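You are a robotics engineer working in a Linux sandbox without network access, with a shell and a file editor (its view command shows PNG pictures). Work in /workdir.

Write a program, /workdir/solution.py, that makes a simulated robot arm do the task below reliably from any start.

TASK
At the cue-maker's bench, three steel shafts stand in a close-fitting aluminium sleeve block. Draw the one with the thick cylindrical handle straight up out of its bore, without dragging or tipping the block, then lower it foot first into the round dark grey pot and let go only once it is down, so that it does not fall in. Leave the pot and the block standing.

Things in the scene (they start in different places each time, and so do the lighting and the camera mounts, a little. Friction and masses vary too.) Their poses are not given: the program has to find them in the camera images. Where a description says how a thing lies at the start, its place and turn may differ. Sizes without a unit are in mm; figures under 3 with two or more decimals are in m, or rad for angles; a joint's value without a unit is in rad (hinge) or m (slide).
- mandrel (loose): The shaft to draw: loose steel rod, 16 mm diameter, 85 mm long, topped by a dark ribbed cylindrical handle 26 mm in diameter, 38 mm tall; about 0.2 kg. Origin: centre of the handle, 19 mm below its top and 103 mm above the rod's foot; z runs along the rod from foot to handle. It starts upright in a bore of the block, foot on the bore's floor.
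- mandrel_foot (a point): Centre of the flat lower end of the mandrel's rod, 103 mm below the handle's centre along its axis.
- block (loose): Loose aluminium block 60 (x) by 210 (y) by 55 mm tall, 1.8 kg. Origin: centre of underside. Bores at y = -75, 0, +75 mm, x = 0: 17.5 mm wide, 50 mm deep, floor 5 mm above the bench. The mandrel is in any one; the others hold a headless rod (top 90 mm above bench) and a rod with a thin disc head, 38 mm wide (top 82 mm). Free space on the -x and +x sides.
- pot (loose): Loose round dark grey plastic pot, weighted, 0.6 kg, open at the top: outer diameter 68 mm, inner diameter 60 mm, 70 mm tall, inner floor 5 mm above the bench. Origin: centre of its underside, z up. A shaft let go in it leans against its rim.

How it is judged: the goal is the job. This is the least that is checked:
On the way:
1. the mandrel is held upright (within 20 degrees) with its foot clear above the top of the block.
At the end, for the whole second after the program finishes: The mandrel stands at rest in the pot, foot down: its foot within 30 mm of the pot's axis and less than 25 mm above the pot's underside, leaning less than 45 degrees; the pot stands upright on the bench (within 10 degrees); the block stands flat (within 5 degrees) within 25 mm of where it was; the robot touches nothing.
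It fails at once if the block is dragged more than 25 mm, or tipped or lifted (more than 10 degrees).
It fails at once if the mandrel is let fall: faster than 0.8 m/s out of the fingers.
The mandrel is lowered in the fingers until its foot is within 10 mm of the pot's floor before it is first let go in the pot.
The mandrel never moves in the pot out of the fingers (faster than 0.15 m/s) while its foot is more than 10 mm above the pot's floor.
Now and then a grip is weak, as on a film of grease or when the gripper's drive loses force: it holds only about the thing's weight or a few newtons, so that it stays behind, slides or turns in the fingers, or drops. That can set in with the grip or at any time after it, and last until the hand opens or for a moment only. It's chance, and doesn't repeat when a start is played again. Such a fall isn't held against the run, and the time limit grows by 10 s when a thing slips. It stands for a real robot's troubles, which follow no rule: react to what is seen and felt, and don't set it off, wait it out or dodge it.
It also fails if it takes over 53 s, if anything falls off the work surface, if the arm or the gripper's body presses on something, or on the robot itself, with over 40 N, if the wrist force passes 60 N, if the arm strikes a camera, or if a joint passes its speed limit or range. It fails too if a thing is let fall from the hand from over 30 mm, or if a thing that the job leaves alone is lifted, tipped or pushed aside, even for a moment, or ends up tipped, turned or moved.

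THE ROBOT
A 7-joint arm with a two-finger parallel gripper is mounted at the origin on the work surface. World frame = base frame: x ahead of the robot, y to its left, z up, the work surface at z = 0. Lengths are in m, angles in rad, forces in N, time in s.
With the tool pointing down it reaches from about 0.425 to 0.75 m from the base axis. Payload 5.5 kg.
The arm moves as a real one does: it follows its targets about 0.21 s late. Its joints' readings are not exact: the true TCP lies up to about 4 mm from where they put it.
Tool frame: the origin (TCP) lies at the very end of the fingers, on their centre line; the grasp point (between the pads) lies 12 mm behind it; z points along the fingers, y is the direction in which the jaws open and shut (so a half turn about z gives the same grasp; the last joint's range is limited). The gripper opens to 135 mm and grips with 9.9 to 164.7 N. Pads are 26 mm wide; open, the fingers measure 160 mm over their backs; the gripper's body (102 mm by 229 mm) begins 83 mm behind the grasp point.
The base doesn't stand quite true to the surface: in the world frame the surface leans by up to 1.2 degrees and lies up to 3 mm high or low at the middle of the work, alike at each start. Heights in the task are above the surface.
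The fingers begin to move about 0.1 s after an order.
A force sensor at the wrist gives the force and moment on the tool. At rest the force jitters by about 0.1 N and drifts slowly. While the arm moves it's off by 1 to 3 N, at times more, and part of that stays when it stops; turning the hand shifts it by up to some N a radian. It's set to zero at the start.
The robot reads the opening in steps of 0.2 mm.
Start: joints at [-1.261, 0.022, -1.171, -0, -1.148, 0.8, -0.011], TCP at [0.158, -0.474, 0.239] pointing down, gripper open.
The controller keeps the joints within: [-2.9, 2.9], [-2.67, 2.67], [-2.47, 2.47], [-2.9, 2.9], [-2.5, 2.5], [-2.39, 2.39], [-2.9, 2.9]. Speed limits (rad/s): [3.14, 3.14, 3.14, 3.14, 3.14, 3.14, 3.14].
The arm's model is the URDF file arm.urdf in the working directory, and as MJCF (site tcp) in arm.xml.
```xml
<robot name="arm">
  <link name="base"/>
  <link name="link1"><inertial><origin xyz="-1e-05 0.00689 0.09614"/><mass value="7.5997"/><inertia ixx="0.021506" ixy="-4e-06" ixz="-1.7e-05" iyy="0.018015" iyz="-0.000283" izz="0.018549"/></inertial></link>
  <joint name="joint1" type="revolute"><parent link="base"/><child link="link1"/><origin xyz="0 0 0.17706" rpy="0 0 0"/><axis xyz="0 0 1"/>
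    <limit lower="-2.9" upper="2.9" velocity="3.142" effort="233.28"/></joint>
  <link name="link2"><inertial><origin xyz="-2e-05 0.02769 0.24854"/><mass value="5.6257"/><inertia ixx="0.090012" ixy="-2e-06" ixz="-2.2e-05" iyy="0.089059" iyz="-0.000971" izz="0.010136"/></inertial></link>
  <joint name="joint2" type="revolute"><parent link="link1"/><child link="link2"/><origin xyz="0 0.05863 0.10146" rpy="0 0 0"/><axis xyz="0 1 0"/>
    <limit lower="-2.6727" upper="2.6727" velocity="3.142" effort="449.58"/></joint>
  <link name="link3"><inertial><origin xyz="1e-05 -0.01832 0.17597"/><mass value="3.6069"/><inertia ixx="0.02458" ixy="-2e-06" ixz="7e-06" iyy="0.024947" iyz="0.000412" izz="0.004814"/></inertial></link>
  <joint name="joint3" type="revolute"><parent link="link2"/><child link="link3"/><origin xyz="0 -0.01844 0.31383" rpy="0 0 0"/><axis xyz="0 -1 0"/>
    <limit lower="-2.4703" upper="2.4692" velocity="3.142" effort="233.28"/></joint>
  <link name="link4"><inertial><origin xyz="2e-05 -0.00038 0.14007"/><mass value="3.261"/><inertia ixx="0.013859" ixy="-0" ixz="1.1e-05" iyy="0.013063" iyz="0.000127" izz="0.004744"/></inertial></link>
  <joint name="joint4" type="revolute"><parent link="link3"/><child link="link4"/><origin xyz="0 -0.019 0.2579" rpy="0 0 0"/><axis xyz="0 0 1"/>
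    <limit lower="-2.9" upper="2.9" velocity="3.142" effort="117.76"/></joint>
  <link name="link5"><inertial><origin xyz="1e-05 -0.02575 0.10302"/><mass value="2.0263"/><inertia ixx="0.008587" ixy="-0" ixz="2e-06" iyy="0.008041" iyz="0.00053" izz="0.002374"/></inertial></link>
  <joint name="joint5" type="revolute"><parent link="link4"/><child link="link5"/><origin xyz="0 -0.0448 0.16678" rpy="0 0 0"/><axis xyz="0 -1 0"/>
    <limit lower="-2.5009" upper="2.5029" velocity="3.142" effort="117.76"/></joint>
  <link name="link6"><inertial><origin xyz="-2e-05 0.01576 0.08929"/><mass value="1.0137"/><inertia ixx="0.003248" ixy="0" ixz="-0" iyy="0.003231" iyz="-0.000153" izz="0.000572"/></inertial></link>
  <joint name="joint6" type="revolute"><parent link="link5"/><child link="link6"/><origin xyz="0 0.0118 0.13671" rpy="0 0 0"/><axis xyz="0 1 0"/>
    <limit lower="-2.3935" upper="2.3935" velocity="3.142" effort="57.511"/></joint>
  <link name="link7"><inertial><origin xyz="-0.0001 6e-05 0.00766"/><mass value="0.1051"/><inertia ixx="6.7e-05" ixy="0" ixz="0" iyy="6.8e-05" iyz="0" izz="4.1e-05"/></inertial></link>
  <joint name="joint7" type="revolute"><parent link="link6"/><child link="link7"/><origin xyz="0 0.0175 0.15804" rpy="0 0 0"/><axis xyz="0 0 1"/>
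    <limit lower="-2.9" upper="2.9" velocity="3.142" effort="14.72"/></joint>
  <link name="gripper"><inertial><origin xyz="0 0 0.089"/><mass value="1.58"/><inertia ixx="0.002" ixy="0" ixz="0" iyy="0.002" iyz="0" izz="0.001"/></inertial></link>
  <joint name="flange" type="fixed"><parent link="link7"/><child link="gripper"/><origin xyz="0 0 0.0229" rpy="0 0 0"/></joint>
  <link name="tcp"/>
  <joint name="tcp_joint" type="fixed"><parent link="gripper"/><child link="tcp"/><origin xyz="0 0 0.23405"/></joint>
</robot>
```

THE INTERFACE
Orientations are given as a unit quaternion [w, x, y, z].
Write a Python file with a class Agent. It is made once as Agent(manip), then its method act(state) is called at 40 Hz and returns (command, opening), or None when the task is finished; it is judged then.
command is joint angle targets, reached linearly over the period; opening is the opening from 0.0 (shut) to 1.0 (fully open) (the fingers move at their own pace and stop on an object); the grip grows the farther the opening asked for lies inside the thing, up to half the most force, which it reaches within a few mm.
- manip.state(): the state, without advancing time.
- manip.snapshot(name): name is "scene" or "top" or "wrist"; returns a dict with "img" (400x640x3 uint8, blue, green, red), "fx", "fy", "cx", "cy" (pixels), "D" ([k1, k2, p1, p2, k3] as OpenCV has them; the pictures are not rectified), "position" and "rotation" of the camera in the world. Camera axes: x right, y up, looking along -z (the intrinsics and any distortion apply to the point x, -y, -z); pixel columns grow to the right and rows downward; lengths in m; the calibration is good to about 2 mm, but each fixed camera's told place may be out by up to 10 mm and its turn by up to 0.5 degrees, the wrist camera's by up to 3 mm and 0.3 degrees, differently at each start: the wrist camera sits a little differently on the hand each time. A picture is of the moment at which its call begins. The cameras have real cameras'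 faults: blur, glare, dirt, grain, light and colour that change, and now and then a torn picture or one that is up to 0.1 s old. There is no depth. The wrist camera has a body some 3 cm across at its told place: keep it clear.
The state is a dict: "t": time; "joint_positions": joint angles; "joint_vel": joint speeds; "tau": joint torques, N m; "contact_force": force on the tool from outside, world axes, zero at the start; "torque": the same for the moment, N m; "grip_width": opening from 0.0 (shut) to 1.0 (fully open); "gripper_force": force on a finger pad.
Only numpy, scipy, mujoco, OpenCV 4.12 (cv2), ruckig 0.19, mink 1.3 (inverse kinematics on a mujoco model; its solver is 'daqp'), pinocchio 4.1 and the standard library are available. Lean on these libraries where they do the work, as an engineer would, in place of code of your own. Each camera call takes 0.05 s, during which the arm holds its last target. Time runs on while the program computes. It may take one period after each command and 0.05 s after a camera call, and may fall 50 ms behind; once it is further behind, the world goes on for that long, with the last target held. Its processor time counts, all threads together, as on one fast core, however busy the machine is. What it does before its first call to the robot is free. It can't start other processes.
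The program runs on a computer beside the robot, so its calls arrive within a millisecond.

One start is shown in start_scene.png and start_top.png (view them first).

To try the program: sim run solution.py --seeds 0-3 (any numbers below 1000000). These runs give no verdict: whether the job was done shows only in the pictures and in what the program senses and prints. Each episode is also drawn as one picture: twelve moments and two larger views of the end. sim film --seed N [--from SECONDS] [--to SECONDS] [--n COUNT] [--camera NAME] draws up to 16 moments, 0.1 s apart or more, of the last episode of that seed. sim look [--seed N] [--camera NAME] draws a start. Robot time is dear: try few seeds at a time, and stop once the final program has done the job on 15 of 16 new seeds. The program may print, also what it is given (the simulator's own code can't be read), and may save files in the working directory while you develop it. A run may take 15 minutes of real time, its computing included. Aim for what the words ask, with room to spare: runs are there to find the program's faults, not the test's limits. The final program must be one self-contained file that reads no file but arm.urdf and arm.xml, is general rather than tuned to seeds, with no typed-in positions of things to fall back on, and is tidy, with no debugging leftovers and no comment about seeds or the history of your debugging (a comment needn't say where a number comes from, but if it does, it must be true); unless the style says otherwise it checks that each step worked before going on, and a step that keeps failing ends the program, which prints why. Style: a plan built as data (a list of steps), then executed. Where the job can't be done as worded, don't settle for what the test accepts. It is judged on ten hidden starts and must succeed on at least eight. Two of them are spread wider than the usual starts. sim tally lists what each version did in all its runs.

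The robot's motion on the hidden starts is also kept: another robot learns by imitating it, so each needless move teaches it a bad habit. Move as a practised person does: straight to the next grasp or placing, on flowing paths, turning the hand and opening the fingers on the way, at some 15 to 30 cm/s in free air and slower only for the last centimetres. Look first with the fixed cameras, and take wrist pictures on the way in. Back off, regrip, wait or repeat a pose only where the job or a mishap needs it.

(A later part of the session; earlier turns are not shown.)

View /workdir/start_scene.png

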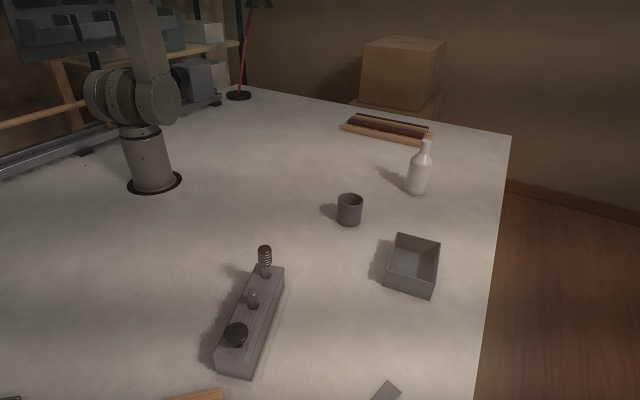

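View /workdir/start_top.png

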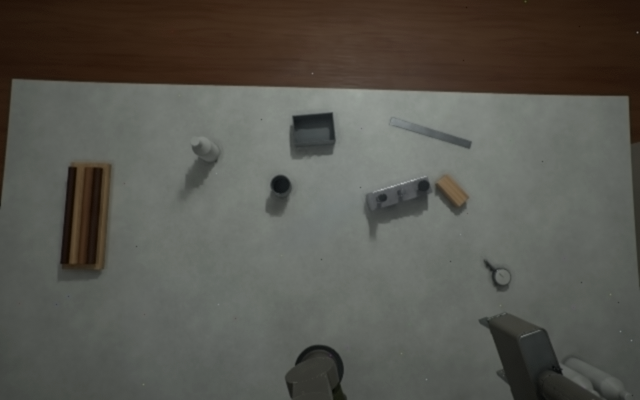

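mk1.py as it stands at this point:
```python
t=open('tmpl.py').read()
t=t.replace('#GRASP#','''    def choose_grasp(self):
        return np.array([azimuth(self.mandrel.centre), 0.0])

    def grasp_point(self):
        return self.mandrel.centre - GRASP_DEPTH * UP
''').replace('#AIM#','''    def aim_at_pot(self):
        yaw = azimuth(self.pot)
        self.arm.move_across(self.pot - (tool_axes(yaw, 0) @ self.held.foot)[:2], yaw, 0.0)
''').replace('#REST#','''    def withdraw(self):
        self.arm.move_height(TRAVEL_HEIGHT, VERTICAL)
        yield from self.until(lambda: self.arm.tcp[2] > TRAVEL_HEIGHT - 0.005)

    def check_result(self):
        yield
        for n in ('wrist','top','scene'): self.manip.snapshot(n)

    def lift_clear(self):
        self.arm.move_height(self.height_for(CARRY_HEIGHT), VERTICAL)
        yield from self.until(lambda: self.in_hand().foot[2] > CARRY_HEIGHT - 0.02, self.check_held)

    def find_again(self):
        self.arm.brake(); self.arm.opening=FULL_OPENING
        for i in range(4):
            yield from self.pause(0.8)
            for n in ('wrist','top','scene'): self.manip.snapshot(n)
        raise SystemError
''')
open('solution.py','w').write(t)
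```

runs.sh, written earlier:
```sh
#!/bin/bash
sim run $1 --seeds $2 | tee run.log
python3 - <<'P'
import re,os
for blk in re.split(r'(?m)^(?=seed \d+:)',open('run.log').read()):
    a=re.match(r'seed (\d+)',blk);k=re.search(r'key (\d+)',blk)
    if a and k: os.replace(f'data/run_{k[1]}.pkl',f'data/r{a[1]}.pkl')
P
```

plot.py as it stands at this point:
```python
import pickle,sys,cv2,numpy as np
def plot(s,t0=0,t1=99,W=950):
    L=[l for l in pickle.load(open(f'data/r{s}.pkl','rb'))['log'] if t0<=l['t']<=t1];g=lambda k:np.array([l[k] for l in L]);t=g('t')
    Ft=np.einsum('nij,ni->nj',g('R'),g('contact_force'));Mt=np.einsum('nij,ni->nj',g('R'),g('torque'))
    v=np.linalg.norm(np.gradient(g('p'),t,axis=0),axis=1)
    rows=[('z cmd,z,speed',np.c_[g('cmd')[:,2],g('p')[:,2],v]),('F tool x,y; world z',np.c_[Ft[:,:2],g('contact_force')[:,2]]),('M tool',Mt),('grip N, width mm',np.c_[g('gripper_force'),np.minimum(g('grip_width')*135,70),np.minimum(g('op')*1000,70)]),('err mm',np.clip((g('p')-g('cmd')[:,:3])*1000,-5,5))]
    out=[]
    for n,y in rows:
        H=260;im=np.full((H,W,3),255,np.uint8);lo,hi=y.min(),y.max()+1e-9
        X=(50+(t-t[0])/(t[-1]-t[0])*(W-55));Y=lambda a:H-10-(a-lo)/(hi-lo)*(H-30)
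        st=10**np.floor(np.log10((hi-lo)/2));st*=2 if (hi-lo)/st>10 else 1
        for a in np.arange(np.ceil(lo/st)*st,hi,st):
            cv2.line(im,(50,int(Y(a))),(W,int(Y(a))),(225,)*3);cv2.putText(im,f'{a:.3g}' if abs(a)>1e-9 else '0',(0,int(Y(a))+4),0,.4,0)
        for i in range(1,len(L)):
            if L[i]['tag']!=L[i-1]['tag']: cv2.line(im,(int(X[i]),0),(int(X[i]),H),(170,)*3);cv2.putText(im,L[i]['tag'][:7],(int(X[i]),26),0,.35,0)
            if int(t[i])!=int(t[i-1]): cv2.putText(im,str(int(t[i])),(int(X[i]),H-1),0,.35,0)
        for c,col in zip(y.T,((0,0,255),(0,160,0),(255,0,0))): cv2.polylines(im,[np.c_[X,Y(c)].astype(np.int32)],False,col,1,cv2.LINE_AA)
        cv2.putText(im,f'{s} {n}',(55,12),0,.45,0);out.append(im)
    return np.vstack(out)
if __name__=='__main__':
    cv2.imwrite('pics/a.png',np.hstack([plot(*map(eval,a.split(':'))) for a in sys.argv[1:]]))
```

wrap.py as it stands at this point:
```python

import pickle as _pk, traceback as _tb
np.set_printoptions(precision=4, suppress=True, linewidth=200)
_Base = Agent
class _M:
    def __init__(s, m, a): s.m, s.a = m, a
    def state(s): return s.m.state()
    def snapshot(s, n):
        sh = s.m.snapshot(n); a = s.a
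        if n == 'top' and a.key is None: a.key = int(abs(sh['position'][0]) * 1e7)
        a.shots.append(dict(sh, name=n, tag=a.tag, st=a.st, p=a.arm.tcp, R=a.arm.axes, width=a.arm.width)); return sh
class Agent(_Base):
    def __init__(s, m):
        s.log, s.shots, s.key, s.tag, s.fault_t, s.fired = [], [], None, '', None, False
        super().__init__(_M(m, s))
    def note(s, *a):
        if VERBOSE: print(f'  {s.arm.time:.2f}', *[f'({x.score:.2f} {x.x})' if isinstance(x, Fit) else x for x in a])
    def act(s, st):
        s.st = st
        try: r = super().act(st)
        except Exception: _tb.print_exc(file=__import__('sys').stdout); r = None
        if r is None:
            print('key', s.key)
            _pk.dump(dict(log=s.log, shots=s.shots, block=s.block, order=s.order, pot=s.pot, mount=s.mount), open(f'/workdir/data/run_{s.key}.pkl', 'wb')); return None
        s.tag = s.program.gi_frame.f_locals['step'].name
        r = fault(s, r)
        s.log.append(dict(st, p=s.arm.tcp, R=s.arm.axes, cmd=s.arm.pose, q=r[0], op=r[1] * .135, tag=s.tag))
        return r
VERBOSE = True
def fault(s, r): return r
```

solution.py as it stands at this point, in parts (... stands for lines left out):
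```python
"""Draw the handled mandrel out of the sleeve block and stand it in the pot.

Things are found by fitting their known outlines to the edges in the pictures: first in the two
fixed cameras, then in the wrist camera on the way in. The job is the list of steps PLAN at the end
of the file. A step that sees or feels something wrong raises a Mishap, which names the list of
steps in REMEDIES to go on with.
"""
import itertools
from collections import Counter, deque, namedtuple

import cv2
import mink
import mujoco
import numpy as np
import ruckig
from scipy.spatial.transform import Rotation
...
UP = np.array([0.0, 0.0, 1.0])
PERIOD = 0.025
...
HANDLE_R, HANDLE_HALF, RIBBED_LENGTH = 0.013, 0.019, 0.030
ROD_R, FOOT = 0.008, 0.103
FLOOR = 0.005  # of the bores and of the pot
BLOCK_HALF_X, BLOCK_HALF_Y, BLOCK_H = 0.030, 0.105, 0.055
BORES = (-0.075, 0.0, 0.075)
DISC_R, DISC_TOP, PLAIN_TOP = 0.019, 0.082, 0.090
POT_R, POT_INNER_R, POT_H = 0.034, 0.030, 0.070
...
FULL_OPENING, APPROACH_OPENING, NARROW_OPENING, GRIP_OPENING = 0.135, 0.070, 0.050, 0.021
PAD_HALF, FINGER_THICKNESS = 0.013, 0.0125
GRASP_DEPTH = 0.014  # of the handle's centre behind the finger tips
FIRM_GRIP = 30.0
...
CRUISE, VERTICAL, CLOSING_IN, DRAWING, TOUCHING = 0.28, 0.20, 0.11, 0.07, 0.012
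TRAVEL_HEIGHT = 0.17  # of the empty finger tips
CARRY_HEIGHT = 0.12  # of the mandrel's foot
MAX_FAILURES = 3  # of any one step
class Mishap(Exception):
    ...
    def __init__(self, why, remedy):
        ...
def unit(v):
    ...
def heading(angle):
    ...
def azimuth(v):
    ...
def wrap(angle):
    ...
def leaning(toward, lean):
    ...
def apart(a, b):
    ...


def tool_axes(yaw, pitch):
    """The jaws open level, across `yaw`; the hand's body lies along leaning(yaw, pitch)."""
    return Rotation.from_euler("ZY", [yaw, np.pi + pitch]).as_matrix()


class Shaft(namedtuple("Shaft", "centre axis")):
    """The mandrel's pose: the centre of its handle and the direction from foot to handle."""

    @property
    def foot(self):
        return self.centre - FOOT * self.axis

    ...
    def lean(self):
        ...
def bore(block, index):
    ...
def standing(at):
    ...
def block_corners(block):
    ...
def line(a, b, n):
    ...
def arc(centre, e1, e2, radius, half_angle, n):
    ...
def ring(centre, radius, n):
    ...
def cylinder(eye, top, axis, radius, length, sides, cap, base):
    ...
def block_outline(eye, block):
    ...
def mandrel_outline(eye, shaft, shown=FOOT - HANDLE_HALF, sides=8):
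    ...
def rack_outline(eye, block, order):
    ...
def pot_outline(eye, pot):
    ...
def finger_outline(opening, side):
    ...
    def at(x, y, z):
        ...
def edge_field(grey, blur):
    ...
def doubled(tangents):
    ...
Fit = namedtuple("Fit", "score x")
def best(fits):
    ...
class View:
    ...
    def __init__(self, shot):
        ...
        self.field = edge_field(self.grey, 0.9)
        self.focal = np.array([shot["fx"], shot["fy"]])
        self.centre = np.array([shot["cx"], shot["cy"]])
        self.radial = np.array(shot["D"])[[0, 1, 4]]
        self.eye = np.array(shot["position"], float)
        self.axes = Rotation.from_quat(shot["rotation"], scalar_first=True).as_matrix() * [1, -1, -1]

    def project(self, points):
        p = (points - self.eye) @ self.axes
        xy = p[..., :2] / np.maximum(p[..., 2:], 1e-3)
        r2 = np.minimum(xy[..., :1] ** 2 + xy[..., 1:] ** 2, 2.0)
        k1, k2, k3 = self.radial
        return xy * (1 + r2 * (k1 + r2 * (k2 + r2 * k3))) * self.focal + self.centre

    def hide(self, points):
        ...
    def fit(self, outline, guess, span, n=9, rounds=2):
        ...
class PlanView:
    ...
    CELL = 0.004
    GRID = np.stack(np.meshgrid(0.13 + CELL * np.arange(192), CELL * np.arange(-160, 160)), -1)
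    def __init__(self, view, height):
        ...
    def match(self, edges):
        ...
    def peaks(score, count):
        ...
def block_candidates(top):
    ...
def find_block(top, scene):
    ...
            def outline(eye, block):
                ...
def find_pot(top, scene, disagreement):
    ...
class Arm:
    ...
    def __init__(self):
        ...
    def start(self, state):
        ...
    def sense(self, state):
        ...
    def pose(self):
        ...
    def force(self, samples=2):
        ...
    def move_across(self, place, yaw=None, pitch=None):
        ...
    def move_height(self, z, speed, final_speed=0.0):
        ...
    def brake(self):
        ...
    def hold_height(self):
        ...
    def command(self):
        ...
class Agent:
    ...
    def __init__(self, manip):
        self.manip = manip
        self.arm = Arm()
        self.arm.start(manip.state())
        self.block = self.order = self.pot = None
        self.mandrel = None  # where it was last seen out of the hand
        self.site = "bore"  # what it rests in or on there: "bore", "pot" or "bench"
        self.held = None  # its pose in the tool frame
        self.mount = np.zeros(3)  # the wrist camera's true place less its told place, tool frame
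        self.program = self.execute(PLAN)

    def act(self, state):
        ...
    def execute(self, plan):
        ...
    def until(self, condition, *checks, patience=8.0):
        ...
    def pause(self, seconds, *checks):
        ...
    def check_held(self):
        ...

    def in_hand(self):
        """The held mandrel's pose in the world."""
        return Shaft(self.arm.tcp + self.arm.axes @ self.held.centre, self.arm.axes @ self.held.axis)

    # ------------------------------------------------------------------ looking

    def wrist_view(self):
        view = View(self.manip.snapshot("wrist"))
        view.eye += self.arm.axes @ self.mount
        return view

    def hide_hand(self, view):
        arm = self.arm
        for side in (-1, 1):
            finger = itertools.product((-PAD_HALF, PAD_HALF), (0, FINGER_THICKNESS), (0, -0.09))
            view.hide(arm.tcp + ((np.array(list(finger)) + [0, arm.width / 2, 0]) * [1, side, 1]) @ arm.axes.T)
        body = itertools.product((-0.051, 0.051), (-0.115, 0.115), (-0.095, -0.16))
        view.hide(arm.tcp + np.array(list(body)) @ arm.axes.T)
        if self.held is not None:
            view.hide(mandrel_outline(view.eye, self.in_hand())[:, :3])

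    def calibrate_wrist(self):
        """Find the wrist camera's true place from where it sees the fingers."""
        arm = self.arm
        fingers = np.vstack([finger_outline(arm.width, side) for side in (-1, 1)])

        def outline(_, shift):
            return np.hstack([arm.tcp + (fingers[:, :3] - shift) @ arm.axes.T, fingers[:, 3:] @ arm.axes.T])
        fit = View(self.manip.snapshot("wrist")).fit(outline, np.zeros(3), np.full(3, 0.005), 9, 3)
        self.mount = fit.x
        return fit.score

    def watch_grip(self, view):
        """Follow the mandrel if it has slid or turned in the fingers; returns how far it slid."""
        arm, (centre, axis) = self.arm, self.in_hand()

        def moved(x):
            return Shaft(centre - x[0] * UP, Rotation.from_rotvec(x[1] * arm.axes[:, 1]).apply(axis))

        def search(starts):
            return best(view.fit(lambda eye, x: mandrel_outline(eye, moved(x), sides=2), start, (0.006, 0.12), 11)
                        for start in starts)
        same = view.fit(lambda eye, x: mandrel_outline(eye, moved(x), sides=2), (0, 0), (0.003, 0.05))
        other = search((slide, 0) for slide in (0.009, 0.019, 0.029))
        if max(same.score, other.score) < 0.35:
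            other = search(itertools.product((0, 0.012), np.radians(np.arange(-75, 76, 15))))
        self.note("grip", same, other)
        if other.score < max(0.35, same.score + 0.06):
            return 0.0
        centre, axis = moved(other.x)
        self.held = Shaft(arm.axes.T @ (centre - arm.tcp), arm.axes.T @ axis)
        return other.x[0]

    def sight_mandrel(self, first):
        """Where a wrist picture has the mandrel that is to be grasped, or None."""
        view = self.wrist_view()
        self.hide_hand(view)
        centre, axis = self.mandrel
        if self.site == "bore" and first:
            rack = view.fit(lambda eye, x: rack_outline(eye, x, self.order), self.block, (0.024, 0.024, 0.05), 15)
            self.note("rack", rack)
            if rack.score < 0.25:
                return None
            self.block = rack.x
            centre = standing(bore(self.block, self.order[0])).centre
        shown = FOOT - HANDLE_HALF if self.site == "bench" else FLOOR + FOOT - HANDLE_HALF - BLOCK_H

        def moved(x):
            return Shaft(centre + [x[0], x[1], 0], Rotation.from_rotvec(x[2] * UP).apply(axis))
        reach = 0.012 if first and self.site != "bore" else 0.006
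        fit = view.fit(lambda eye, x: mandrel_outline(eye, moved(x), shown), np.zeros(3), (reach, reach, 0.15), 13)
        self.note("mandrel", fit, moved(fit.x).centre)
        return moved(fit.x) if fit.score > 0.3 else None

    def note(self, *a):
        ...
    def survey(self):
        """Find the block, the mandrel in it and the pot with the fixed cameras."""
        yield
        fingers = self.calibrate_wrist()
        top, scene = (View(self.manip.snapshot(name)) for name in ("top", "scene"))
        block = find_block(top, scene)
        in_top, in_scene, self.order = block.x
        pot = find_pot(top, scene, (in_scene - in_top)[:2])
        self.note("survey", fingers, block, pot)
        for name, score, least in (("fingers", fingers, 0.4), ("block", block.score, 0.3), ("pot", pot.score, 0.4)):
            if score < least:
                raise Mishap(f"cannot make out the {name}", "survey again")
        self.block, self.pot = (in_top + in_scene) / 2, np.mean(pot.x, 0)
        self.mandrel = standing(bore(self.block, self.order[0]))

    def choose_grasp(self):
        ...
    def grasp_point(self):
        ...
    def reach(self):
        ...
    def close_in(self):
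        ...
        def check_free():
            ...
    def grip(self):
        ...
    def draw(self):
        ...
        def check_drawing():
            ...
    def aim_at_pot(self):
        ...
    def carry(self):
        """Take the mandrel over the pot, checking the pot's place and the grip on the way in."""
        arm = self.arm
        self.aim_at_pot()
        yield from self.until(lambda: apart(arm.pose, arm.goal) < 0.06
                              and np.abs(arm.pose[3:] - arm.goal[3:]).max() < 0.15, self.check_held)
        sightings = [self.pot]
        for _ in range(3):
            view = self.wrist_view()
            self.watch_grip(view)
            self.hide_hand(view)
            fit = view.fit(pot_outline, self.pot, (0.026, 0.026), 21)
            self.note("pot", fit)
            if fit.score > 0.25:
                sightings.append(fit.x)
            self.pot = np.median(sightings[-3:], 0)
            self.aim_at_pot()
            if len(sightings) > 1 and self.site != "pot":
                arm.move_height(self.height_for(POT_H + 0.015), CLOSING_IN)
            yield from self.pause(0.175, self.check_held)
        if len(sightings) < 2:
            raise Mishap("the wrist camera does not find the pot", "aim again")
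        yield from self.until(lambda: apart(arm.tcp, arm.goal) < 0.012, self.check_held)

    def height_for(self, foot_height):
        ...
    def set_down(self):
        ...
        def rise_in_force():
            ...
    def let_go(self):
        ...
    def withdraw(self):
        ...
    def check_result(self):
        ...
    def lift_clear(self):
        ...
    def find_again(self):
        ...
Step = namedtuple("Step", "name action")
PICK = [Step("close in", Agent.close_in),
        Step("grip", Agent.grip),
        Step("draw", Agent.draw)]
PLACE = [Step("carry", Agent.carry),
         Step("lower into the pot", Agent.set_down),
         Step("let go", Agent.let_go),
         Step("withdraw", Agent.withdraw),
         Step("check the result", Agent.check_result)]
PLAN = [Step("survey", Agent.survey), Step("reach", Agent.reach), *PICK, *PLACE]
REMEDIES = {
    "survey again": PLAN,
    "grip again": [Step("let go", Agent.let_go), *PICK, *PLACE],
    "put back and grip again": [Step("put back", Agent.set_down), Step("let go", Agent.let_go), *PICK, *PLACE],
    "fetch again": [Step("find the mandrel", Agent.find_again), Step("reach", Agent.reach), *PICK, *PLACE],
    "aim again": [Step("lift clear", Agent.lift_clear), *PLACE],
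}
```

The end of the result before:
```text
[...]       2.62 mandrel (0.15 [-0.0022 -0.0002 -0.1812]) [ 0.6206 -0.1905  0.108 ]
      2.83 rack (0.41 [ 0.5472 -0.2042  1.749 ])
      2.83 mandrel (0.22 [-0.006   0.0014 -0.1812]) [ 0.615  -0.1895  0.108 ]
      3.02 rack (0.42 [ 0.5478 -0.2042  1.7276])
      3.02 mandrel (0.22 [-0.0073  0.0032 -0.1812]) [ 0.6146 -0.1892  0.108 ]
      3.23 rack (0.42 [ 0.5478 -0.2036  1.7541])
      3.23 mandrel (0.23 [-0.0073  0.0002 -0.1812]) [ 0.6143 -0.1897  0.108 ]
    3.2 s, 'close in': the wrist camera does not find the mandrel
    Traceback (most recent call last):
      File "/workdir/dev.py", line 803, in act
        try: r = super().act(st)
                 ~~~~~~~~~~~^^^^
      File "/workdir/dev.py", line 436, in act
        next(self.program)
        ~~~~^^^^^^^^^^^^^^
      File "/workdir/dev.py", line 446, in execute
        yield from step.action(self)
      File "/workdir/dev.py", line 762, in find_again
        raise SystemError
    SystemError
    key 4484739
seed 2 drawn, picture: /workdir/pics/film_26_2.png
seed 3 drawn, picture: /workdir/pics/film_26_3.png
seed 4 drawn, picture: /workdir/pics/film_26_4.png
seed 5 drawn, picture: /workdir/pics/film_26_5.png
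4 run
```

```bash
cd /workdir; sed -i 's/body = itertools.product((-0.051, 0.051), (-0.115, 0.115), (-0.095, -0.16))/body = itertools.product((-0.051, 0.021), (-0.115, 0.115), (-0.095, -0.16))/' tmpl.py; python3 mk1.py
cat > t5.py <<'E'
import pickle,types
from solution import *
np.set_printoptions(precision=4,suppress=True,linewidth=200)
out=[]
for s in (2,3,4,5):
    d=pickle.load(open(f'data/r{s}.pkl','rb'))
    a=Agent.__new__(Agent);a.block,a.order,a.mount,a.held,a.site=d['block'],d['order'],d['mount'],None,'bore';a.mandrel=standing(bore(a.block,a.order[0]));a.note=lambda *x:print(s,x)
    for i,x in enumerate([x for x in d['shots'] if x['tag']=='close in' and x['name']=='wrist'][:4]):
        a.arm=types.SimpleNamespace(tcp=x['p'],axes=x['R'],width=x['width']);a.manip=types.SimpleNamespace(snapshot=lambda n:x)
        m=a.sight_mandrel(i==0);a.mandrel=m or a.mandrel
        v=a.wrist_view();a.hide_hand(v);im=x['img'].copy();im[(v.field==0).all(2),0]=255;im=cv2.resize(im[130:310,200:440],None,fx=2,fy=2)
        for u in v.project(mandrel_outline(v.eye,a.mandrel,.034)[:,:3]): cv2.circle(im,tuple(((u-[200,130]+.5)*2).astype(int)),1,(0,255,0),-1)
        out.append(im)
cv2.imwrite('pics/a.png',np.vstack([np.hstack(out[i:i+4]) for i in range(0,16,4)]))
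E
python3 t5.py
```

View /workdir/pics/a.png

View /workdir/pics/film_26_3.png

```text
2 ('rack', Fit(score=0.39031481742858887, x=array([ 0.6059, -0.1563,  2.3158])))
2 ('mandrel', Fit(score=0.5475702881813049, x=array([-0.0002,  0.    , -0.1812])), array([ 0.5506, -0.2071,  0.108 ]))
2 ('mandrel', Fit(score=0.5506615042686462, x=array([-0.001 , -0.0002, -0.1812])), array([ 0.5496, -0.2073,  0.108 ]))
2 ('mandrel', Fit(score=0.544021725654602, x=array([ 0.0002,  0.0002, -0.1812])), array([ 0.5498, -0.2071,  0.108 ]))
2 ('mandrel', Fit(score=0.5747904777526855, x=array([ 0.0002,  0.0002, -0.1812])), array([ 0.55  , -0.2069,  0.108 ]))
3 ('rack', Fit(score=0.5653143525123596, x=array([ 0.4358, -0.1645,  1.9136])))
3 ('mandrel', Fit(score=0.6500297784805298, x=array([-0.001 ,  0.0002, -0.1812])), array([ 0.5054, -0.1391,  0.108 ]))
3 ('mandrel', Fit(score=0.6822283267974854, x=array([ 0.0006,  0.0006, -0.1812])), array([ 0.506 , -0.1385,  0.108 ]))
3 ('mandrel', Fit(score=0.6999439001083374, x=array([ 0.    ,  0.0006, -0.1812])), array([ 0.506, -0.138,  0.108]))
3 ('mandrel', Fit(score=0.7072768211364746, x=array([ 0.    , -0.0004, -0.1812])), array([ 0.506 , -0.1384,  0.108 ]))
4 ('rack', Fit(score=0.4591699540615082, x=array([ 0.5941, -0.2231,  2.2905])))
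4 ('mandrel', Fit(score=0.6997406482696533, x=array([ 0.0002, -0.0002, -0.1812])), array([ 0.5943, -0.2233,  0.108 ]))
4 ('mandrel', Fit(score=0.6519114375114441, x=array([-0.0008,  0.0002, -0.1812])), array([ 0.5935, -0.2231,  0.108 ]))
4 ('mandrel', Fit(score=0.6710870862007141, x=array([ 0.0006,  0.0002, -0.1812])), array([ 0.5941, -0.2228,  0.108 ]))
4 ('mandrel', Fit(score=0.6929975152015686, x=array([ 0.    ,  0.0002, -0.1812])), array([ 0.5941, -0.2226,  0.108 ]))
5 ('rack', Fit(score=0.5391585826873779, x=array([ 0.5496, -0.2042,  1.7327])))
5 ('mandrel', Fit(score=0.6588640213012695, x=array([-0.0002, -0.0006, -0.1812])), array([ 0.6234, -0.1927,  0.108 ]))
5 ('mandrel', Fit(score=0.6223411560058594, x=array([-0.0012, -0.0002, -0.1812])), array([ 0.6222, -0.1929,  0.108 ]))
5 ('mandrel', Fit(score=0.6152058243751526, x=array([ 0.0008, -0.0006, -0.1812])), array([ 0.6231, -0.1935,  0.108 ]))
5 ('mandrel', Fit(score=0.5909875631332397, x=array([-0.0008,  0.0002, -0.1812])), array([ 0.6223, -0.1933,  0.108 ]))
```

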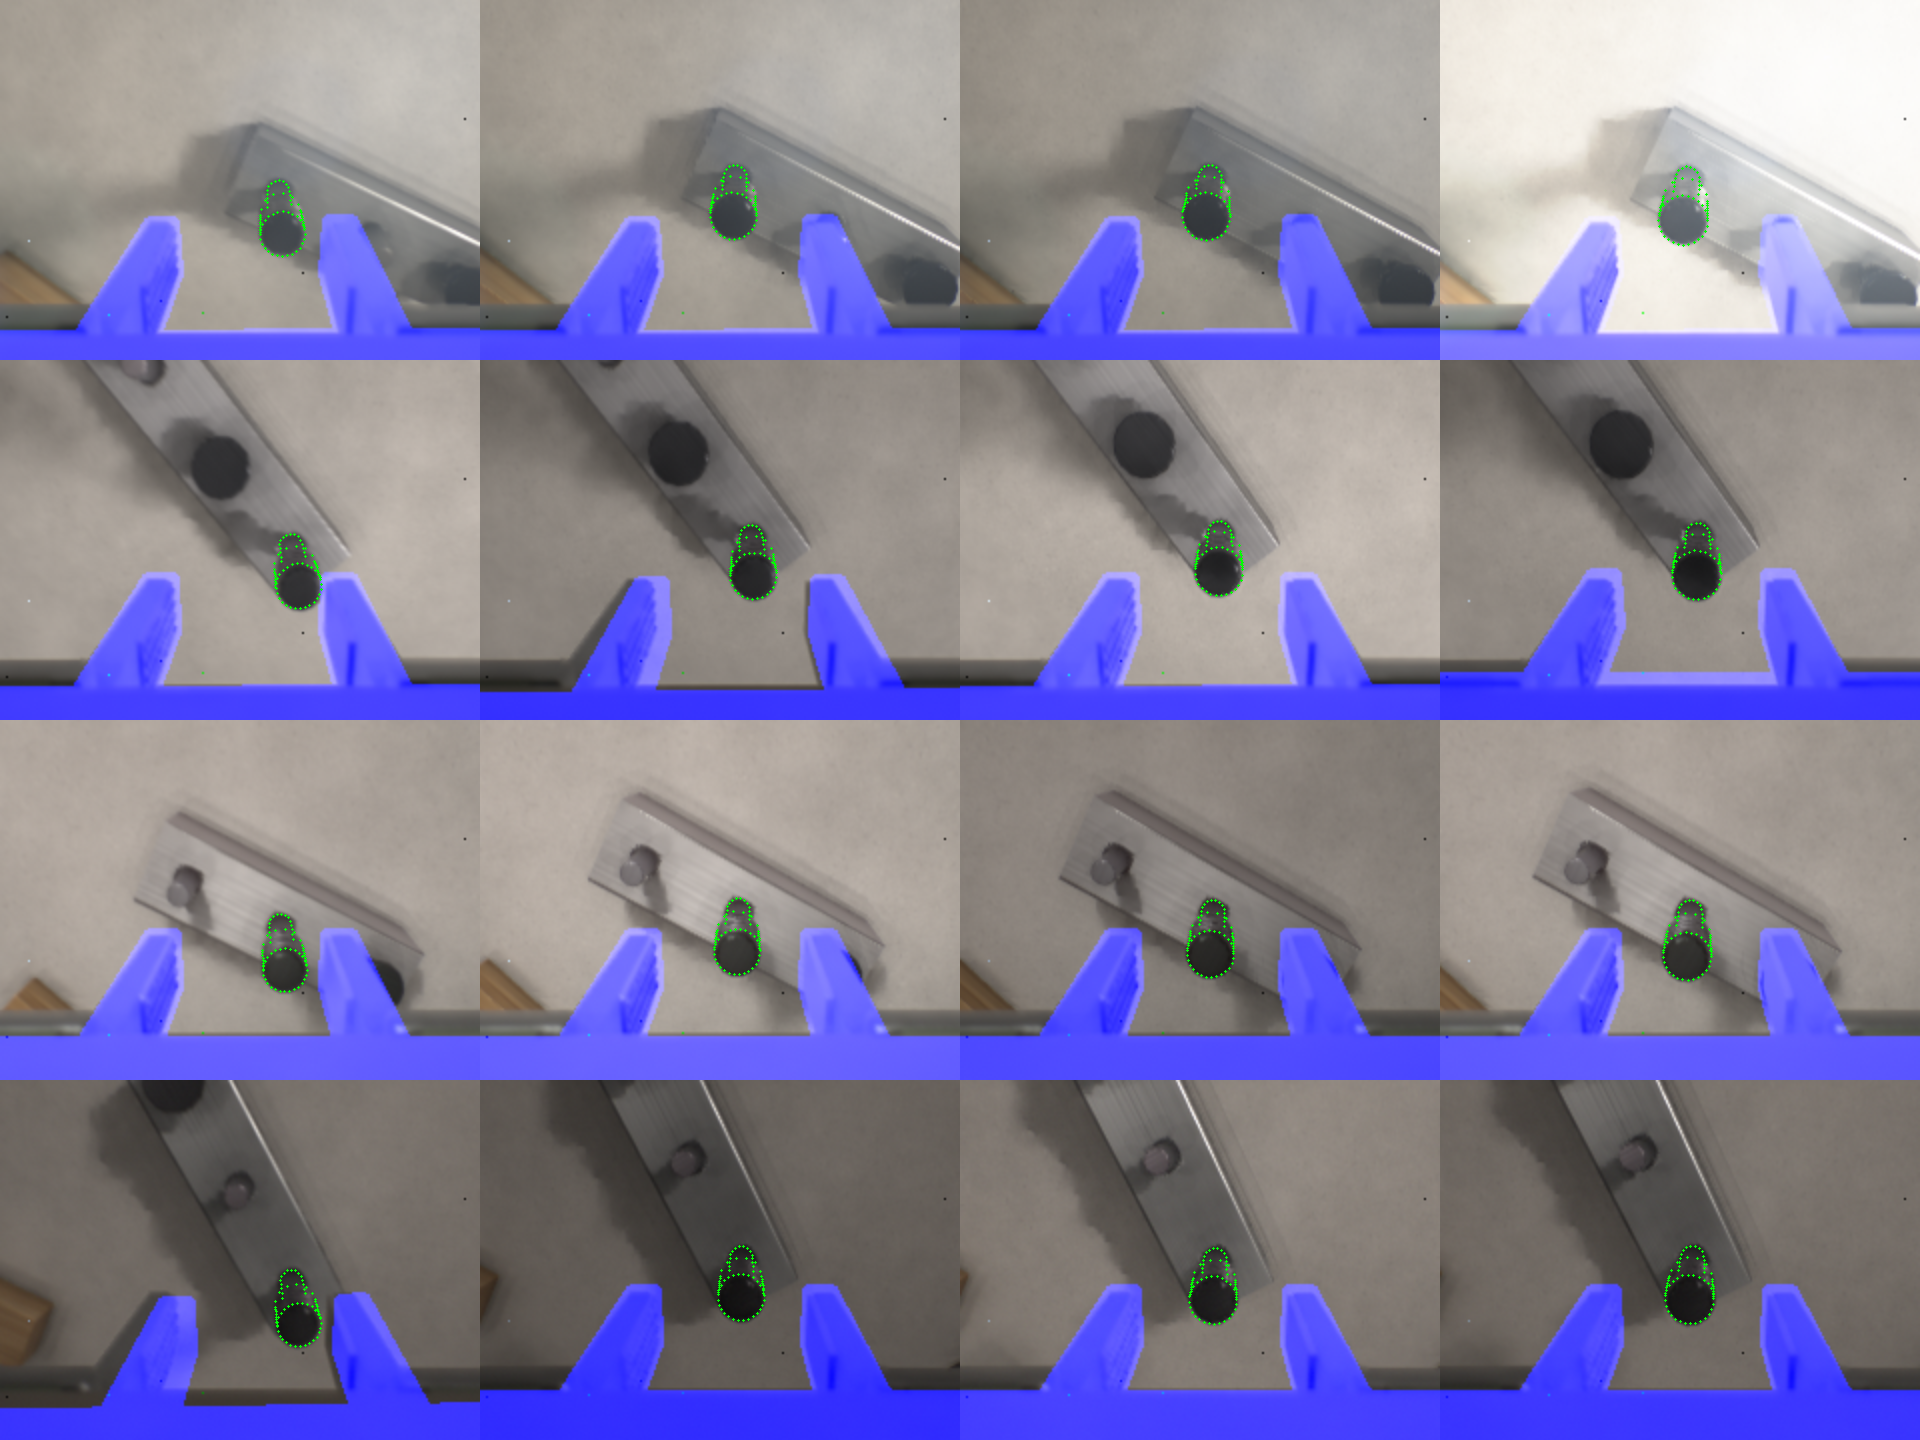

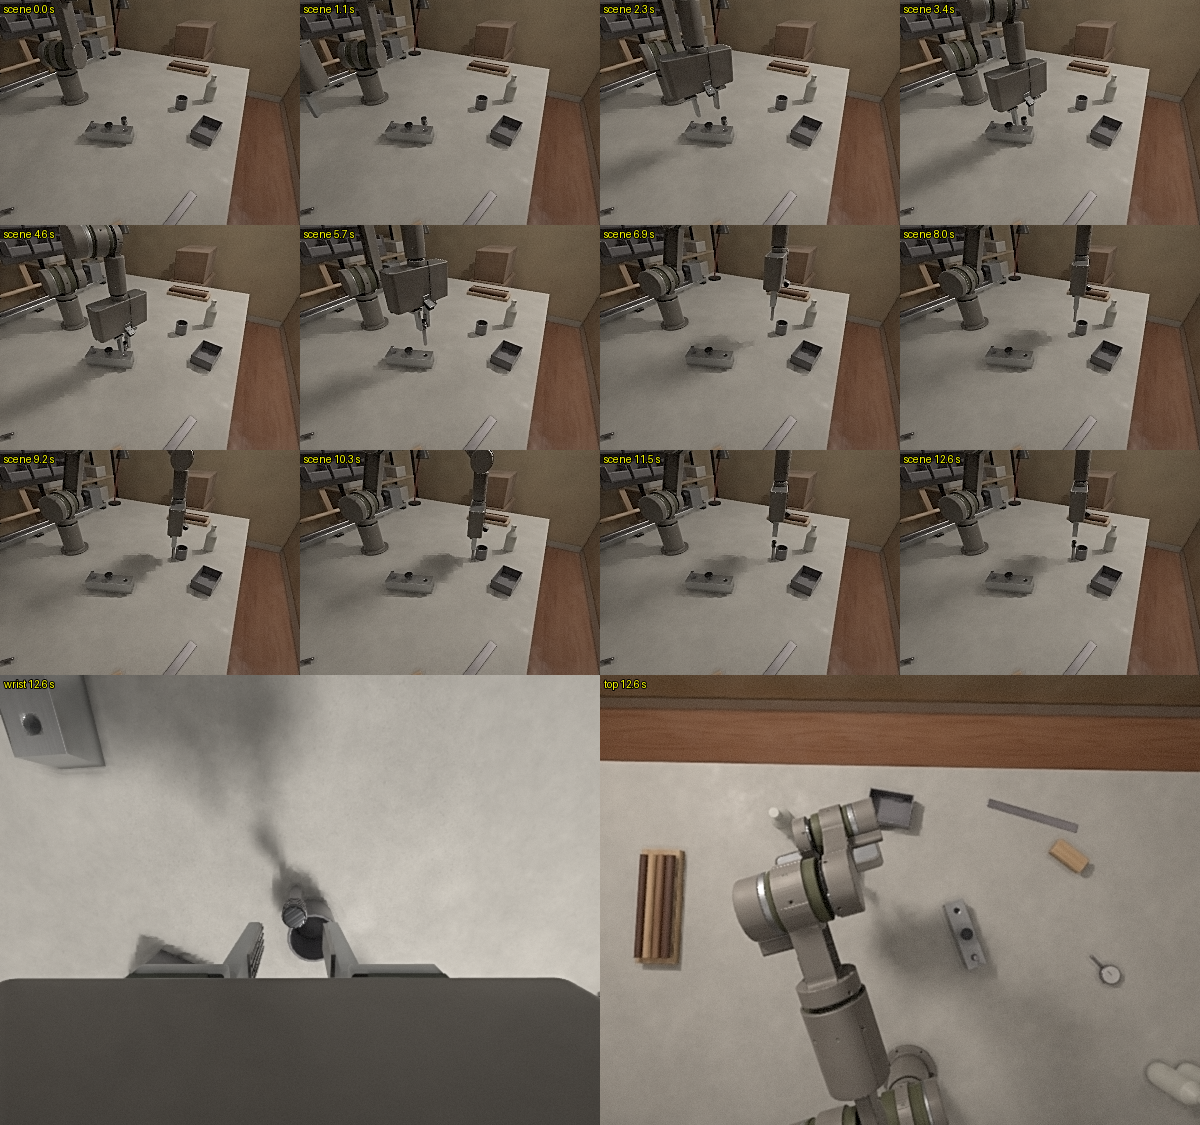

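```bash
cd /workdir; python3 - <<'E'
import pickle,numpy as np
for s in (3,5):
  S=[x for x in pickle.load(open(f'data/r{s}.pkl','rb'))['shots'] if x['name']=='wrist']
  print([np.round(x['R'].T@(x['position']-x['p'])*1000,1).tolist() for x in S])
t=open('tmpl.py').read()
def rep(a,b):
    global t
    assert t.count(a)==1,a
    t=t.replace(a,b)
rep('import itertools\n','import copy\nimport itertools\n')
rep('''    def project(self, points):''','''    def placed(self, eye, axes):
        """The same picture, with the camera's pose given in another frame."""
        view = copy.copy(self)
        view.eye, view.axes = eye, axes
        return view

    def project(self, points):''')
a=t.index('    def wrist_view(self):');b=t.index('    def sight_mandrel')
t=t[:a]+'''    def calibrate_wrist(self):
        """Find the wrist camera's true place on the hand from where it sees the fingers."""
        arm, view = self.arm, View(self.manip.snapshot("wrist"))
        view = view.placed(arm.axes.T @ (view.eye - arm.tcp), arm.axes.T @ view.axes)
        fingers = np.vstack([finger_outline(arm.width, side) for side in (-1, 1)])
        fit = view.fit(lambda _, shift: fingers - [*shift, 0, 0, 0], np.zeros(3), np.full(3, 0.005), 9, 3)
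        self.mount_error, self.mount = fit.x, (view.eye + fit.x, view.axes)
        return fit.score

    def wrist_view(self):
        view = View(self.manip.snapshot("wrist"))
        view.eye += self.arm.axes @ self.mount_error
        return view

    def hide_hand(self, view):
        """Blank the hand, and the mandrel if it is held, out of a wrist view."""
        view = view.placed(*self.mount)
        inner = self.arm.width / 2
        for side in (-1, 1):
            view.hide(box((-PAD_HALF, PAD_HALF), (side * inner, side * (inner + FINGER_THICKNESS)), (0, -0.09)))
        view.hide(box((-0.051, 0.021), (-0.2, 0.2), (-0.095, -0.16)))
        if self.held is not None:
            view.hide(mandrel_outline(view.eye, self.held)[:, :3])

    def watch_grip(self, view):
        """Follow the mandrel if it has slid or turned in the fingers; returns how far it slid."""
        view, (centre, axis), down = view.placed(*self.mount), self.held, -self.arm.axes[2] * [1, 0, 1]

        def moved(x):
            return Shaft(centre + x[0] * down, Rotation.from_euler("y", x[1]).apply(axis))

        def search(starts, span):
            return best(view.fit(lambda eye, x: mandrel_outline(eye, moved(x), sides=2), start, span, 11)
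                        for start in starts)
        same = search([(0, 0)], (0.003, 0.06))
        other = search([(slide, 0) for slide in (0.009, 0.019, 0.029)], (0.006, 0.08))
        if max(same.score, other.score) < 0.35:
            other = search(itertools.product((0, 0.012), np.radians(np.arange(-75, 76, 15))), (0.006, 0.13))
        self.note("grip", same, other)
        if other.score < max(0.35, same.score + 0.06):
            return 0.0
        self.held = moved(other.x)
        return other.x[0]

'''+t[b:]
rep('''        self.mount = np.zeros(3)  # the wrist camera's true place less its told place, tool frame
''','''        self.mount = self.mount_error = None  # the wrist camera's pose, and the error in its told place
''')
rep('''class Shaft(''','''def box(xs, ys, zs):
    return np.array(list(itertools.product(xs, ys, zs)))


class Shaft(''')
rep('''            self.block = rack.x
''','''            self.block = rack.x
            self.pot = self.pot_from_block + self.block[:2]
''')
rep('''        self.block, self.pot = (in_top + in_scene) / 2, np.mean(pot.x, 0)
''','''        self.block, self.pot = (in_top + in_scene) / 2, np.mean(pot.x, 0)
        self.pot_from_block = pot.x[0] - in_top[:2]
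''')
rep('''view.fit(pot_outline, self.pot, (0.026, 0.026), 21)
            self.note("pot", fit)
            if fit.score > 0.25:''','''view.fit(pot_outline, sightings[0], (0.016, 0.016), 15)
            self.note("pot", fit, fit.x - sightings[0])
            if fit.score > 0.3:''')
open('tmpl.py','w').write(t)
E
python3 mk1.py; sed -i 's/mount=s.mount)/mount=s.mount, mount_error=s.mount_error)/' wrap.py
cat > drop.py <<'E'

def fault(s, r):
    # development only: part the fingers for a moment during the carry
    if s.tag == 'carry' and s.fault_t is None:
        s.fault_t = s.arm.time + DELAYS[s.key % len(DELAYS)]; print('FORCED DROP after', DELAYS[s.key % len(DELAYS)])
    if s.fault_t is not None and s.fault_t <= s.arm.time < s.fault_t + 0.25: return r[0], 0.029 / .135
    return r
DELAYS = [0.0, 0.2, 0.4, 0.6, 0.8, 1.0, 1.3]
E
cat solution.py wrap.py > dev.py; cat dev.py drop.py > devdrop.py; ./runs.sh dev.py 2-3;  ./runs.sh devdrop.py 6-11 | grep -v '^      *File\|\^\|Traceback'
```

```text
[[88.7, 5.3, -194.6], [88.7, 5.2, -194.6], [91.6, 1.6, -196.4], [88.7, 5.2, -194.6], [88.7, 5.0, -200.1], [88.7, 5.2, -194.6], [88.7, 5.2, -194.6], [88.7, 5.2, -194.6], [88.7, 5.2, -194.6], [88.7, 5.3, -194.6], [88.7, 5.2, -194.6], [88.7, 5.3, -194.6]]
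[[88.7, 5.2, -194.6], [93.5, 0.4, -195.3], [88.7, 5.2, -194.6], [88.7, 5.2, -194.6], [88.7, 5.2, -194.6], [88.7, 5.2, -194.6], [88.7, 5.3, -194.6], [88.7, 5.3, -194.6], [88.7, 5.2, -194.6]]
seed 2: ran (11.93 s, 0.18 s of it while the program computed)
  peaks (forces smoothed over 0.04 s; joint_speed as a share of its limit): {'wrist_N': 14.43, 'joint_speed': 0.18}
  printed:
      0.03 survey 0.7429484724998474 (0.46 (array([ 0.6119, -0.1494,  2.3369]), array([ 0.6024, -0.1494,  2.3626]), (2, 0, 1))) (0.79 (array([0.5288, 0.25  ]), array([0.5113, 0.2595])))
      2.46 rack (0.39 [ 0.6059 -0.1563  2.312 ])
      2.46 mandrel (0.56 [ 0.0002 -0.0002 -0.1812]) [ 0.5508 -0.2071  0.108 ]
      2.66 mandrel (0.54 [-0.0012 -0.0002 -0.1812]) [ 0.5496 -0.2073  0.108 ]
      2.86 mandrel (0.55 [ 0.      0.0008 -0.1812]) [ 0.5502 -0.2064  0.108 ]
      3.06 mandrel (0.56 [-0.0004  0.     -0.1812]) [ 0.5498 -0.2071  0.108 ]
      3.26 mandrel (0.56 [-0.0004 -0.0002 -0.1812]) [ 0.5494 -0.2073  0.108 ]
      4.18 gripped 0.02508626812666469 62.1197391115129
      4.76 grip (0.42 [-0.0029 -0.075 ]) (0.38 [0.0024 0.084 ])
      6.96 grip (0.67 [ 0.0002 -0.021 ]) (0.65 [ 0.0015 -0.012 ])
      6.96 pot (0.68 [0.5244 0.2482]) [0.0015 0.005 ]
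      7.13 grip (0.68 [ 0.0002 -0.021 ]) (0.66 [ 0.0015 -0.016 ])
      7.13 pot (0.72 [0.5239 0.2473]) [0.0011 0.0042]
      7.31 grip (0.57 [ 0.   -0.03]) (0.54 [0.0015 0.012 ])
      7.31 pot (0.53 [0.5237 0.2459]) [0.0008 0.0027]
      8.08 grip (0.55 [ 0.0002 -0.018 ]) (0.44 [0.0021 0.048 ])
      9.33 down [0.5244 0.2476 0.0071] [-2.008  -1.1602 14.1238]
    Done: the mandrel stands in the pot.
    key 4512530
seed 3: ran (11.73 s, 0.18 s of it while the program computed)
  peaks (forces smoothed over 0.04 s; joint_speed as a share of its limit): {'wrist_N': 11.65, 'joint_speed': 0.2}
  printed:
      0.03 survey 0.770754337310791 (0.53 (array([ 0.437 , -0.1711,  1.9514]), array([ 0.439 , -0.1648,  1.9237]), (0, 1, 2))) (0.76 (array([0.6452, 0.2268]), array([0.6402, 0.2324])))
      2.43 rack (0.51 [ 0.4364 -0.1645  1.9215])
      2.43 mandrel (0.49 [-0.0018  0.0006 -0.1812]) [ 0.505  -0.1382  0.108 ]
      2.63 mandrel (0.69 [ 0.001  -0.0002 -0.1812]) [ 0.506  -0.1384  0.108 ]
      2.83 mandrel (0.70 [ 0.0002  0.0002 -0.1812]) [ 0.5057 -0.1381  0.108 ]
      3.03 mandrel (0.71 [ 0.0014  0.0004 -0.1812]) [ 0.5071 -0.1378  0.108 ]
      3.23 mandrel (0.74 [ 0.001   0.0002 -0.1812]) [ 0.507  -0.1379  0.108 ]
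      4.16 gripped 0.02508626812666469 61.92989246919751
      4.73 grip (0.50 [-0.0005 -0.075 ]) (0.43 [0.0015 0.032 ])
      6.73 grip (0.72 [ 0.0012 -0.024 ]) (0.72 [ 0.0015 -0.024 ])
      6.73 pot (0.72 [0.65   0.2303]) [ 0.0054 -0.0031]
      6.91 grip (0.63 [ 0.0001 -0.033 ]) (0.62 [ 0.0015 -0.032 ])
      6.91 pot (0.55 [0.6491 0.2299]) [ 0.0046 -0.0035]
      7.08 grip (0.65 [ 0.0003 -0.021 ]) (0.64 [ 0.0015 -0.02  ])
      7.08 pot (0.42 [0.6487 0.2292]) [ 0.0042 -0.0042]
      7.86 grip (0.62 [ 0.0005 -0.012 ]) (0.60 [ 0.0015 -0.012 ])
      9.08 down [0.6496 0.2297 0.0073] [-0.9422 -2.2372 10.8117]
    Done: the mandrel stands in the pot.
    key 4638169
seed 2 drawn, picture: /workdir/pics/film_28_2.png
seed 3 drawn, picture: /workdir/pics/film_28_3.png
2 run
seed 6: ran (10.41 s, 0.21 s of it while the program computed)
  peaks (forces smoothed over 0.04 s; joint_speed as a share of its limit): {'wrist_N': 2.9, 'joint_speed': 0.18}
  printed:
      0.03 survey 0.7376049160957336 (0.47 (array([ 0.5301, -0.1721,  2.8031]), array([ 0.5303, -0.1692,  2.8502]), (2, 0, 1))) (0.76 (array([0.506 , 0.3348]), array([0.5058, 0.3507])))
      2.26 rack (0.54 [ 0.5324 -0.1763  2.8427])
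      2.26 mandrel (0.65 [-0.0002 -0.0012 -0.1812]) [ 0.5101 -0.2492  0.108 ]
      2.46 mandrel (0.67 [ 0.0004  0.0004 -0.1812]) [ 0.5105 -0.2488  0.108 ]
      2.66 mandrel (0.68 [ 0.0002  0.     -0.1812]) [ 0.5105 -0.249   0.108 ]
      2.86 mandrel (0.63 [ 0.0002  0.001  -0.1812]) [ 0.5107 -0.248   0.108 ]
      3.06 mandrel (0.63 [-0.0002  0.0002 -0.1812]) [ 0.5103 -0.2486  0.108 ]
      3.98 gripped 0.02508626812666469 62.55061757750809
      4.56 grip (0.47 [-0.0023 -0.075 ]) (0.40 [0.003 0.064])
    FORCED DROP after 0.2
    5.8 s, 'carry': the mandrel is out of the fingers
        try: r = super().act(st)
        next(self.program)
        yield from step.action(self)
        raise SystemError
    SystemError
    key 4738371
seed 7: ran (11.37 s, 0.2 s of it while the program computed)
  peaks (forces smoothed over 0.04 s; joint_speed as a share of its limit): {'wrist_N': 2.85, 'joint_speed': 0.18}
  printed:
      0.03 survey 0.802806556224823 (0.59 (array([ 0.595 , -0.196 ,  1.9978]), array([ 0.592 , -0.1886,  1.9962]), (1, 2, 0))) (0.80 (array([0.4052, 0.2888]), array([0.3997, 0.3075])))
      2.60 rack (0.55 [ 0.5969 -0.1979  1.9904])
      2.60 mandrel (0.72 [-0.001   0.0008 -0.1812]) [ 0.5959 -0.1971  0.108 ]
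      2.80 mandrel (0.71 [ 0.      0.0002 -0.1812]) [ 0.5959 -0.1969  0.108 ]
      3.00 mandrel (0.70 [ 0.      0.     -0.1812]) [ 0.5959 -0.197   0.108 ]
      3.20 mandrel (0.72 [-0.0002  0.0002 -0.1812]) [ 0.5957 -0.1968  0.108 ]
      3.40 mandrel (0.71 [-0.0004  0.     -0.1812]) [ 0.5955 -0.1969  0.108 ]
      4.35 gripped 0.02508626812666469 62.66814490780234
      4.92 grip (0.47 [0.0009 0.015 ]) (0.47 [0.0018 0.048 ])
    FORCED DROP after 0.8
    6.7 s, 'carry': the mandrel is out of the fingers
        try: r = super().act(st)
        next(self.program)
        yield from step.action(self)
        raise SystemError
    SystemError
    key 4322707
seed 8: ran (10.47 s, 0.24 s of it while the program computed)
  peaks (forces smoothed over 0.04 s; joint_speed as a share of its limit): {'wrist_N': 16.79, 'joint_speed': 0.2}
  printed:
      0.03 survey 0.8148658275604248 (0.48 (array([ 0.4381, -0.147 ,  0.6979]), array([ 0.4516, -0.1597,  0.7221]), (1, 0, 2))) (0.82 (array([0.536 , 0.1832]), array([0.5446, 0.1768])))
      2.32 rack (0.60 [ 0.438  -0.1549  0.7034])
      2.32 mandrel (0.59 [-0.0006 -0.0012 -0.1812]) [ 0.4374 -0.1561  0.108 ]
      2.52 mandrel (0.58 [ 0.0006  0.0008 -0.1812]) [ 0.438  -0.1553  0.108 ]
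      2.72 mandrel (0.59 [ 0.0002  0.001  -0.1812]) [ 0.4379 -0.1547  0.108 ]
      2.92 mandrel (0.60 [ 0.      0.0004 -0.1812]) [ 0.4379 -0.1549  0.108 ]
      3.12 mandrel (0.60 [-0.0002  0.     -0.1812]) [ 0.4377 -0.1549  0.108 ]
      4.07 gripped 0.02508626812666469 63.28252874314785
    4.3 s, 'draw': the grip has lost its force
      4.27 grip (0.44 [-0.0009 -0.006 ]) (0.43 [0.0021 0.084 ])
      5.59 down [ 0.4382 -0.155   0.007 ] [ 0.0648  1.0055 16.9759]
      5.82 rack (0.40 [ 0.4362 -0.1549  0.6886])
      5.82 mandrel (0.65 [ 0.0006 -0.0004 -0.0708]) [ 0.4368 -0.1553  0.108 ]
    5.8 s, 'close in': the fingers have met something
        try: r = super().act(st)
        next(self.program)
        yield from step.action(self)
        raise SystemError
    SystemError
    key 4703274
seed 9: ran (11.97 s, 0.23 s of it while the program computed)
  peaks (forces smoothed over 0.04 s; joint_speed as a share of its limit): {'wrist_N': 4.02, 'joint_speed': 0.2}
  printed:
      0.03 survey 0.7449943423271179 (0.52 (array([ 0.4903, -0.0717,  1.1865]), array([ 0.4724, -0.0718,  1.1984]), (0, 2, 1))) (0.79 (array([0.532 , 0.2192]), array([0.5088, 0.2292])))
      2.70 rack (0.53 [ 0.4801 -0.0792  1.206 ])
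      2.70 mandrel (0.59 [-0.0004 -0.001  -0.1812]) [ 0.5498 -0.107   0.108 ]
      2.90 mandrel (0.62 [ 0.0002  0.0002 -0.1812]) [ 0.55   -0.1068  0.108 ]
      3.10 mandrel (0.61 [ 0.      0.0002 -0.1812]) [ 0.5499 -0.1067  0.108 ]
      3.30 mandrel (0.60 [ 0.     -0.0002 -0.1812]) [ 0.5499 -0.107   0.108 ]
      3.50 mandrel (0.60 [ 0.      0.0002 -0.1812]) [ 0.5499 -0.1066  0.108 ]
      4.42 gripped 0.02508626812666469 63.057529740035534
      5.00 grip (0.53 [-0.0033 -0.075 ]) (0.48 [0.0018 0.076 ])
    FORCED DROP after 1.3
      6.72 grip (0.68 [-0.0015 -0.018 ]) (0.61 [ 0.0015 -0.016 ])
      6.72 pot (0.69 [0.5268 0.2139]) [0.005  0.0023]
      6.90 grip (0.55 [-0.002 -0.024]) (0.51 [0.0024 0.1   ])
      6.90 pot (0.67 [0.5268 0.2124]) [0.005  0.0008]
      7.08 grip (0.23 [-0.0037  0.075 ]) (0.47 [ 0.0332 -0.036 ])
      7.08 pot (0.54 [0.5256 0.2124]) [0.0038 0.0008]
    7.3 s, 'lower into the pot': the mandrel is out of the fingers
        try: r = super().act(st)
        next(self.program)
        yield from step.action(self)
        raise SystemError
    SystemError
    key 4513130
seed 10: ran (10.17 s, 0.17 s of it while the program computed)
  peaks (forces smoothed over 0.04 s; joint_speed as a share of its limit): {'wrist_N': 3.9, 'joint_speed': 0.19}
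  printed:
      0.03 survey 0.712723970413208 (0.61 (array([ 0.5178, -0.2783,  0.4053]), array([ 0.5205, -0.2751,  0.4096]), (2, 0, 1))) (0.82 (array([0.5188, 0.1348]), array([0.5191, 0.1475])))
      2.24 rack (0.34 [ 0.5192 -0.2842  0.414 ])
      2.24 mandrel (0.65 [-0.0004  0.     -0.1812]) [ 0.4886 -0.2155  0.108 ]
      2.44 mandrel (0.70 [ 0.     -0.001  -0.1812]) [ 0.4886 -0.2165  0.108 ]
      2.64 mandrel (0.72 [ 0.0002 -0.0002 -0.1812]) [ 0.4888 -0.2162  0.108 ]
      2.84 mandrel (0.68 [-0.0004  0.0002 -0.1812]) [ 0.4882 -0.216   0.108 ]
      3.04 mandrel (0.68 [-0.0002  0.     -0.1812]) [ 0.4884 -0.2162  0.108 ]
      3.97 gripped 0.02508626812666469 64.80409551411867
      4.54 grip (0.49 [-0.0035 -0.066 ]) (0.44 [0.0015 0.06  ])
    FORCED DROP after 0.0
    5.5 s, 'carry': the mandrel is out of the fingers
        try: r = super().act(st)
        next(self.program)
        yield from step.action(self)
        raise SystemError
    SystemError
    key 4754953
seed 11: ran (10.53 s, 0.18 s of it while the program computed)
  peaks (forces smoothed over 0.04 s; joint_speed as a share of its limit): {'wrist_N': 3.17, 'joint_speed': 0.17}
  printed:
      0.03 survey 0.6223517656326294 (0.50 (array([ 0.484 , -0.2499,  0.5485]), array([ 0.4903, -0.2581,  0.5648]), (0, 2, 1))) (0.77 (array([0.4648, 0.304 ]), array([0.4676, 0.2972])))
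      2.18 rack (0.55 [ 0.4934 -0.2516  0.5365])
      2.18 mandrel (0.51 [-0.0002 -0.002  -0.1812]) [ 0.5315 -0.318   0.108 ]
      2.38 mandrel (0.56 [ 0.0002  0.0008 -0.1812]) [ 0.5317 -0.3172  0.108 ]
      2.58 mandrel (0.56 [-0.0002  0.0006 -0.1812]) [ 0.5314 -0.317   0.108 ]
      2.78 mandrel (0.52 [-0.0008  0.     -0.1812]) [ 0.5307 -0.3172  0.108 ]
      2.98 mandrel (0.57 [-0.0004 -0.0002 -0.1812]) [ 0.531  -0.3174  0.108 ]
      3.91 gripped 0.02508626812666469 64.54278118908405
      4.48 grip (0.49 [0.0021 0.063 ]) (0.49 [0.0021 0.064 ])
    FORCED DROP after 0.4
    5.9 s, 'carry': the mandrel is out of the fingers
        try: r = super().act(st)
        next(self.program)
        yield from step.action(self)
        raise SystemError
    SystemError
    key 4431590
seed 6 drawn, picture: /workdir/pics/film_34_6.png
seed 7 drawn, picture: /workdir/pics/film_34_7.png
seed 8 drawn, picture: /workdir/pics/film_34_8.png
seed 9 drawn, picture: /workdir/pics/film_34_9.png
seed 10 drawn, picture: /workdir/pics/film_34_10.png
seed 11 drawn, picture: /workdir/pics/film_34_11.png
6 run
```

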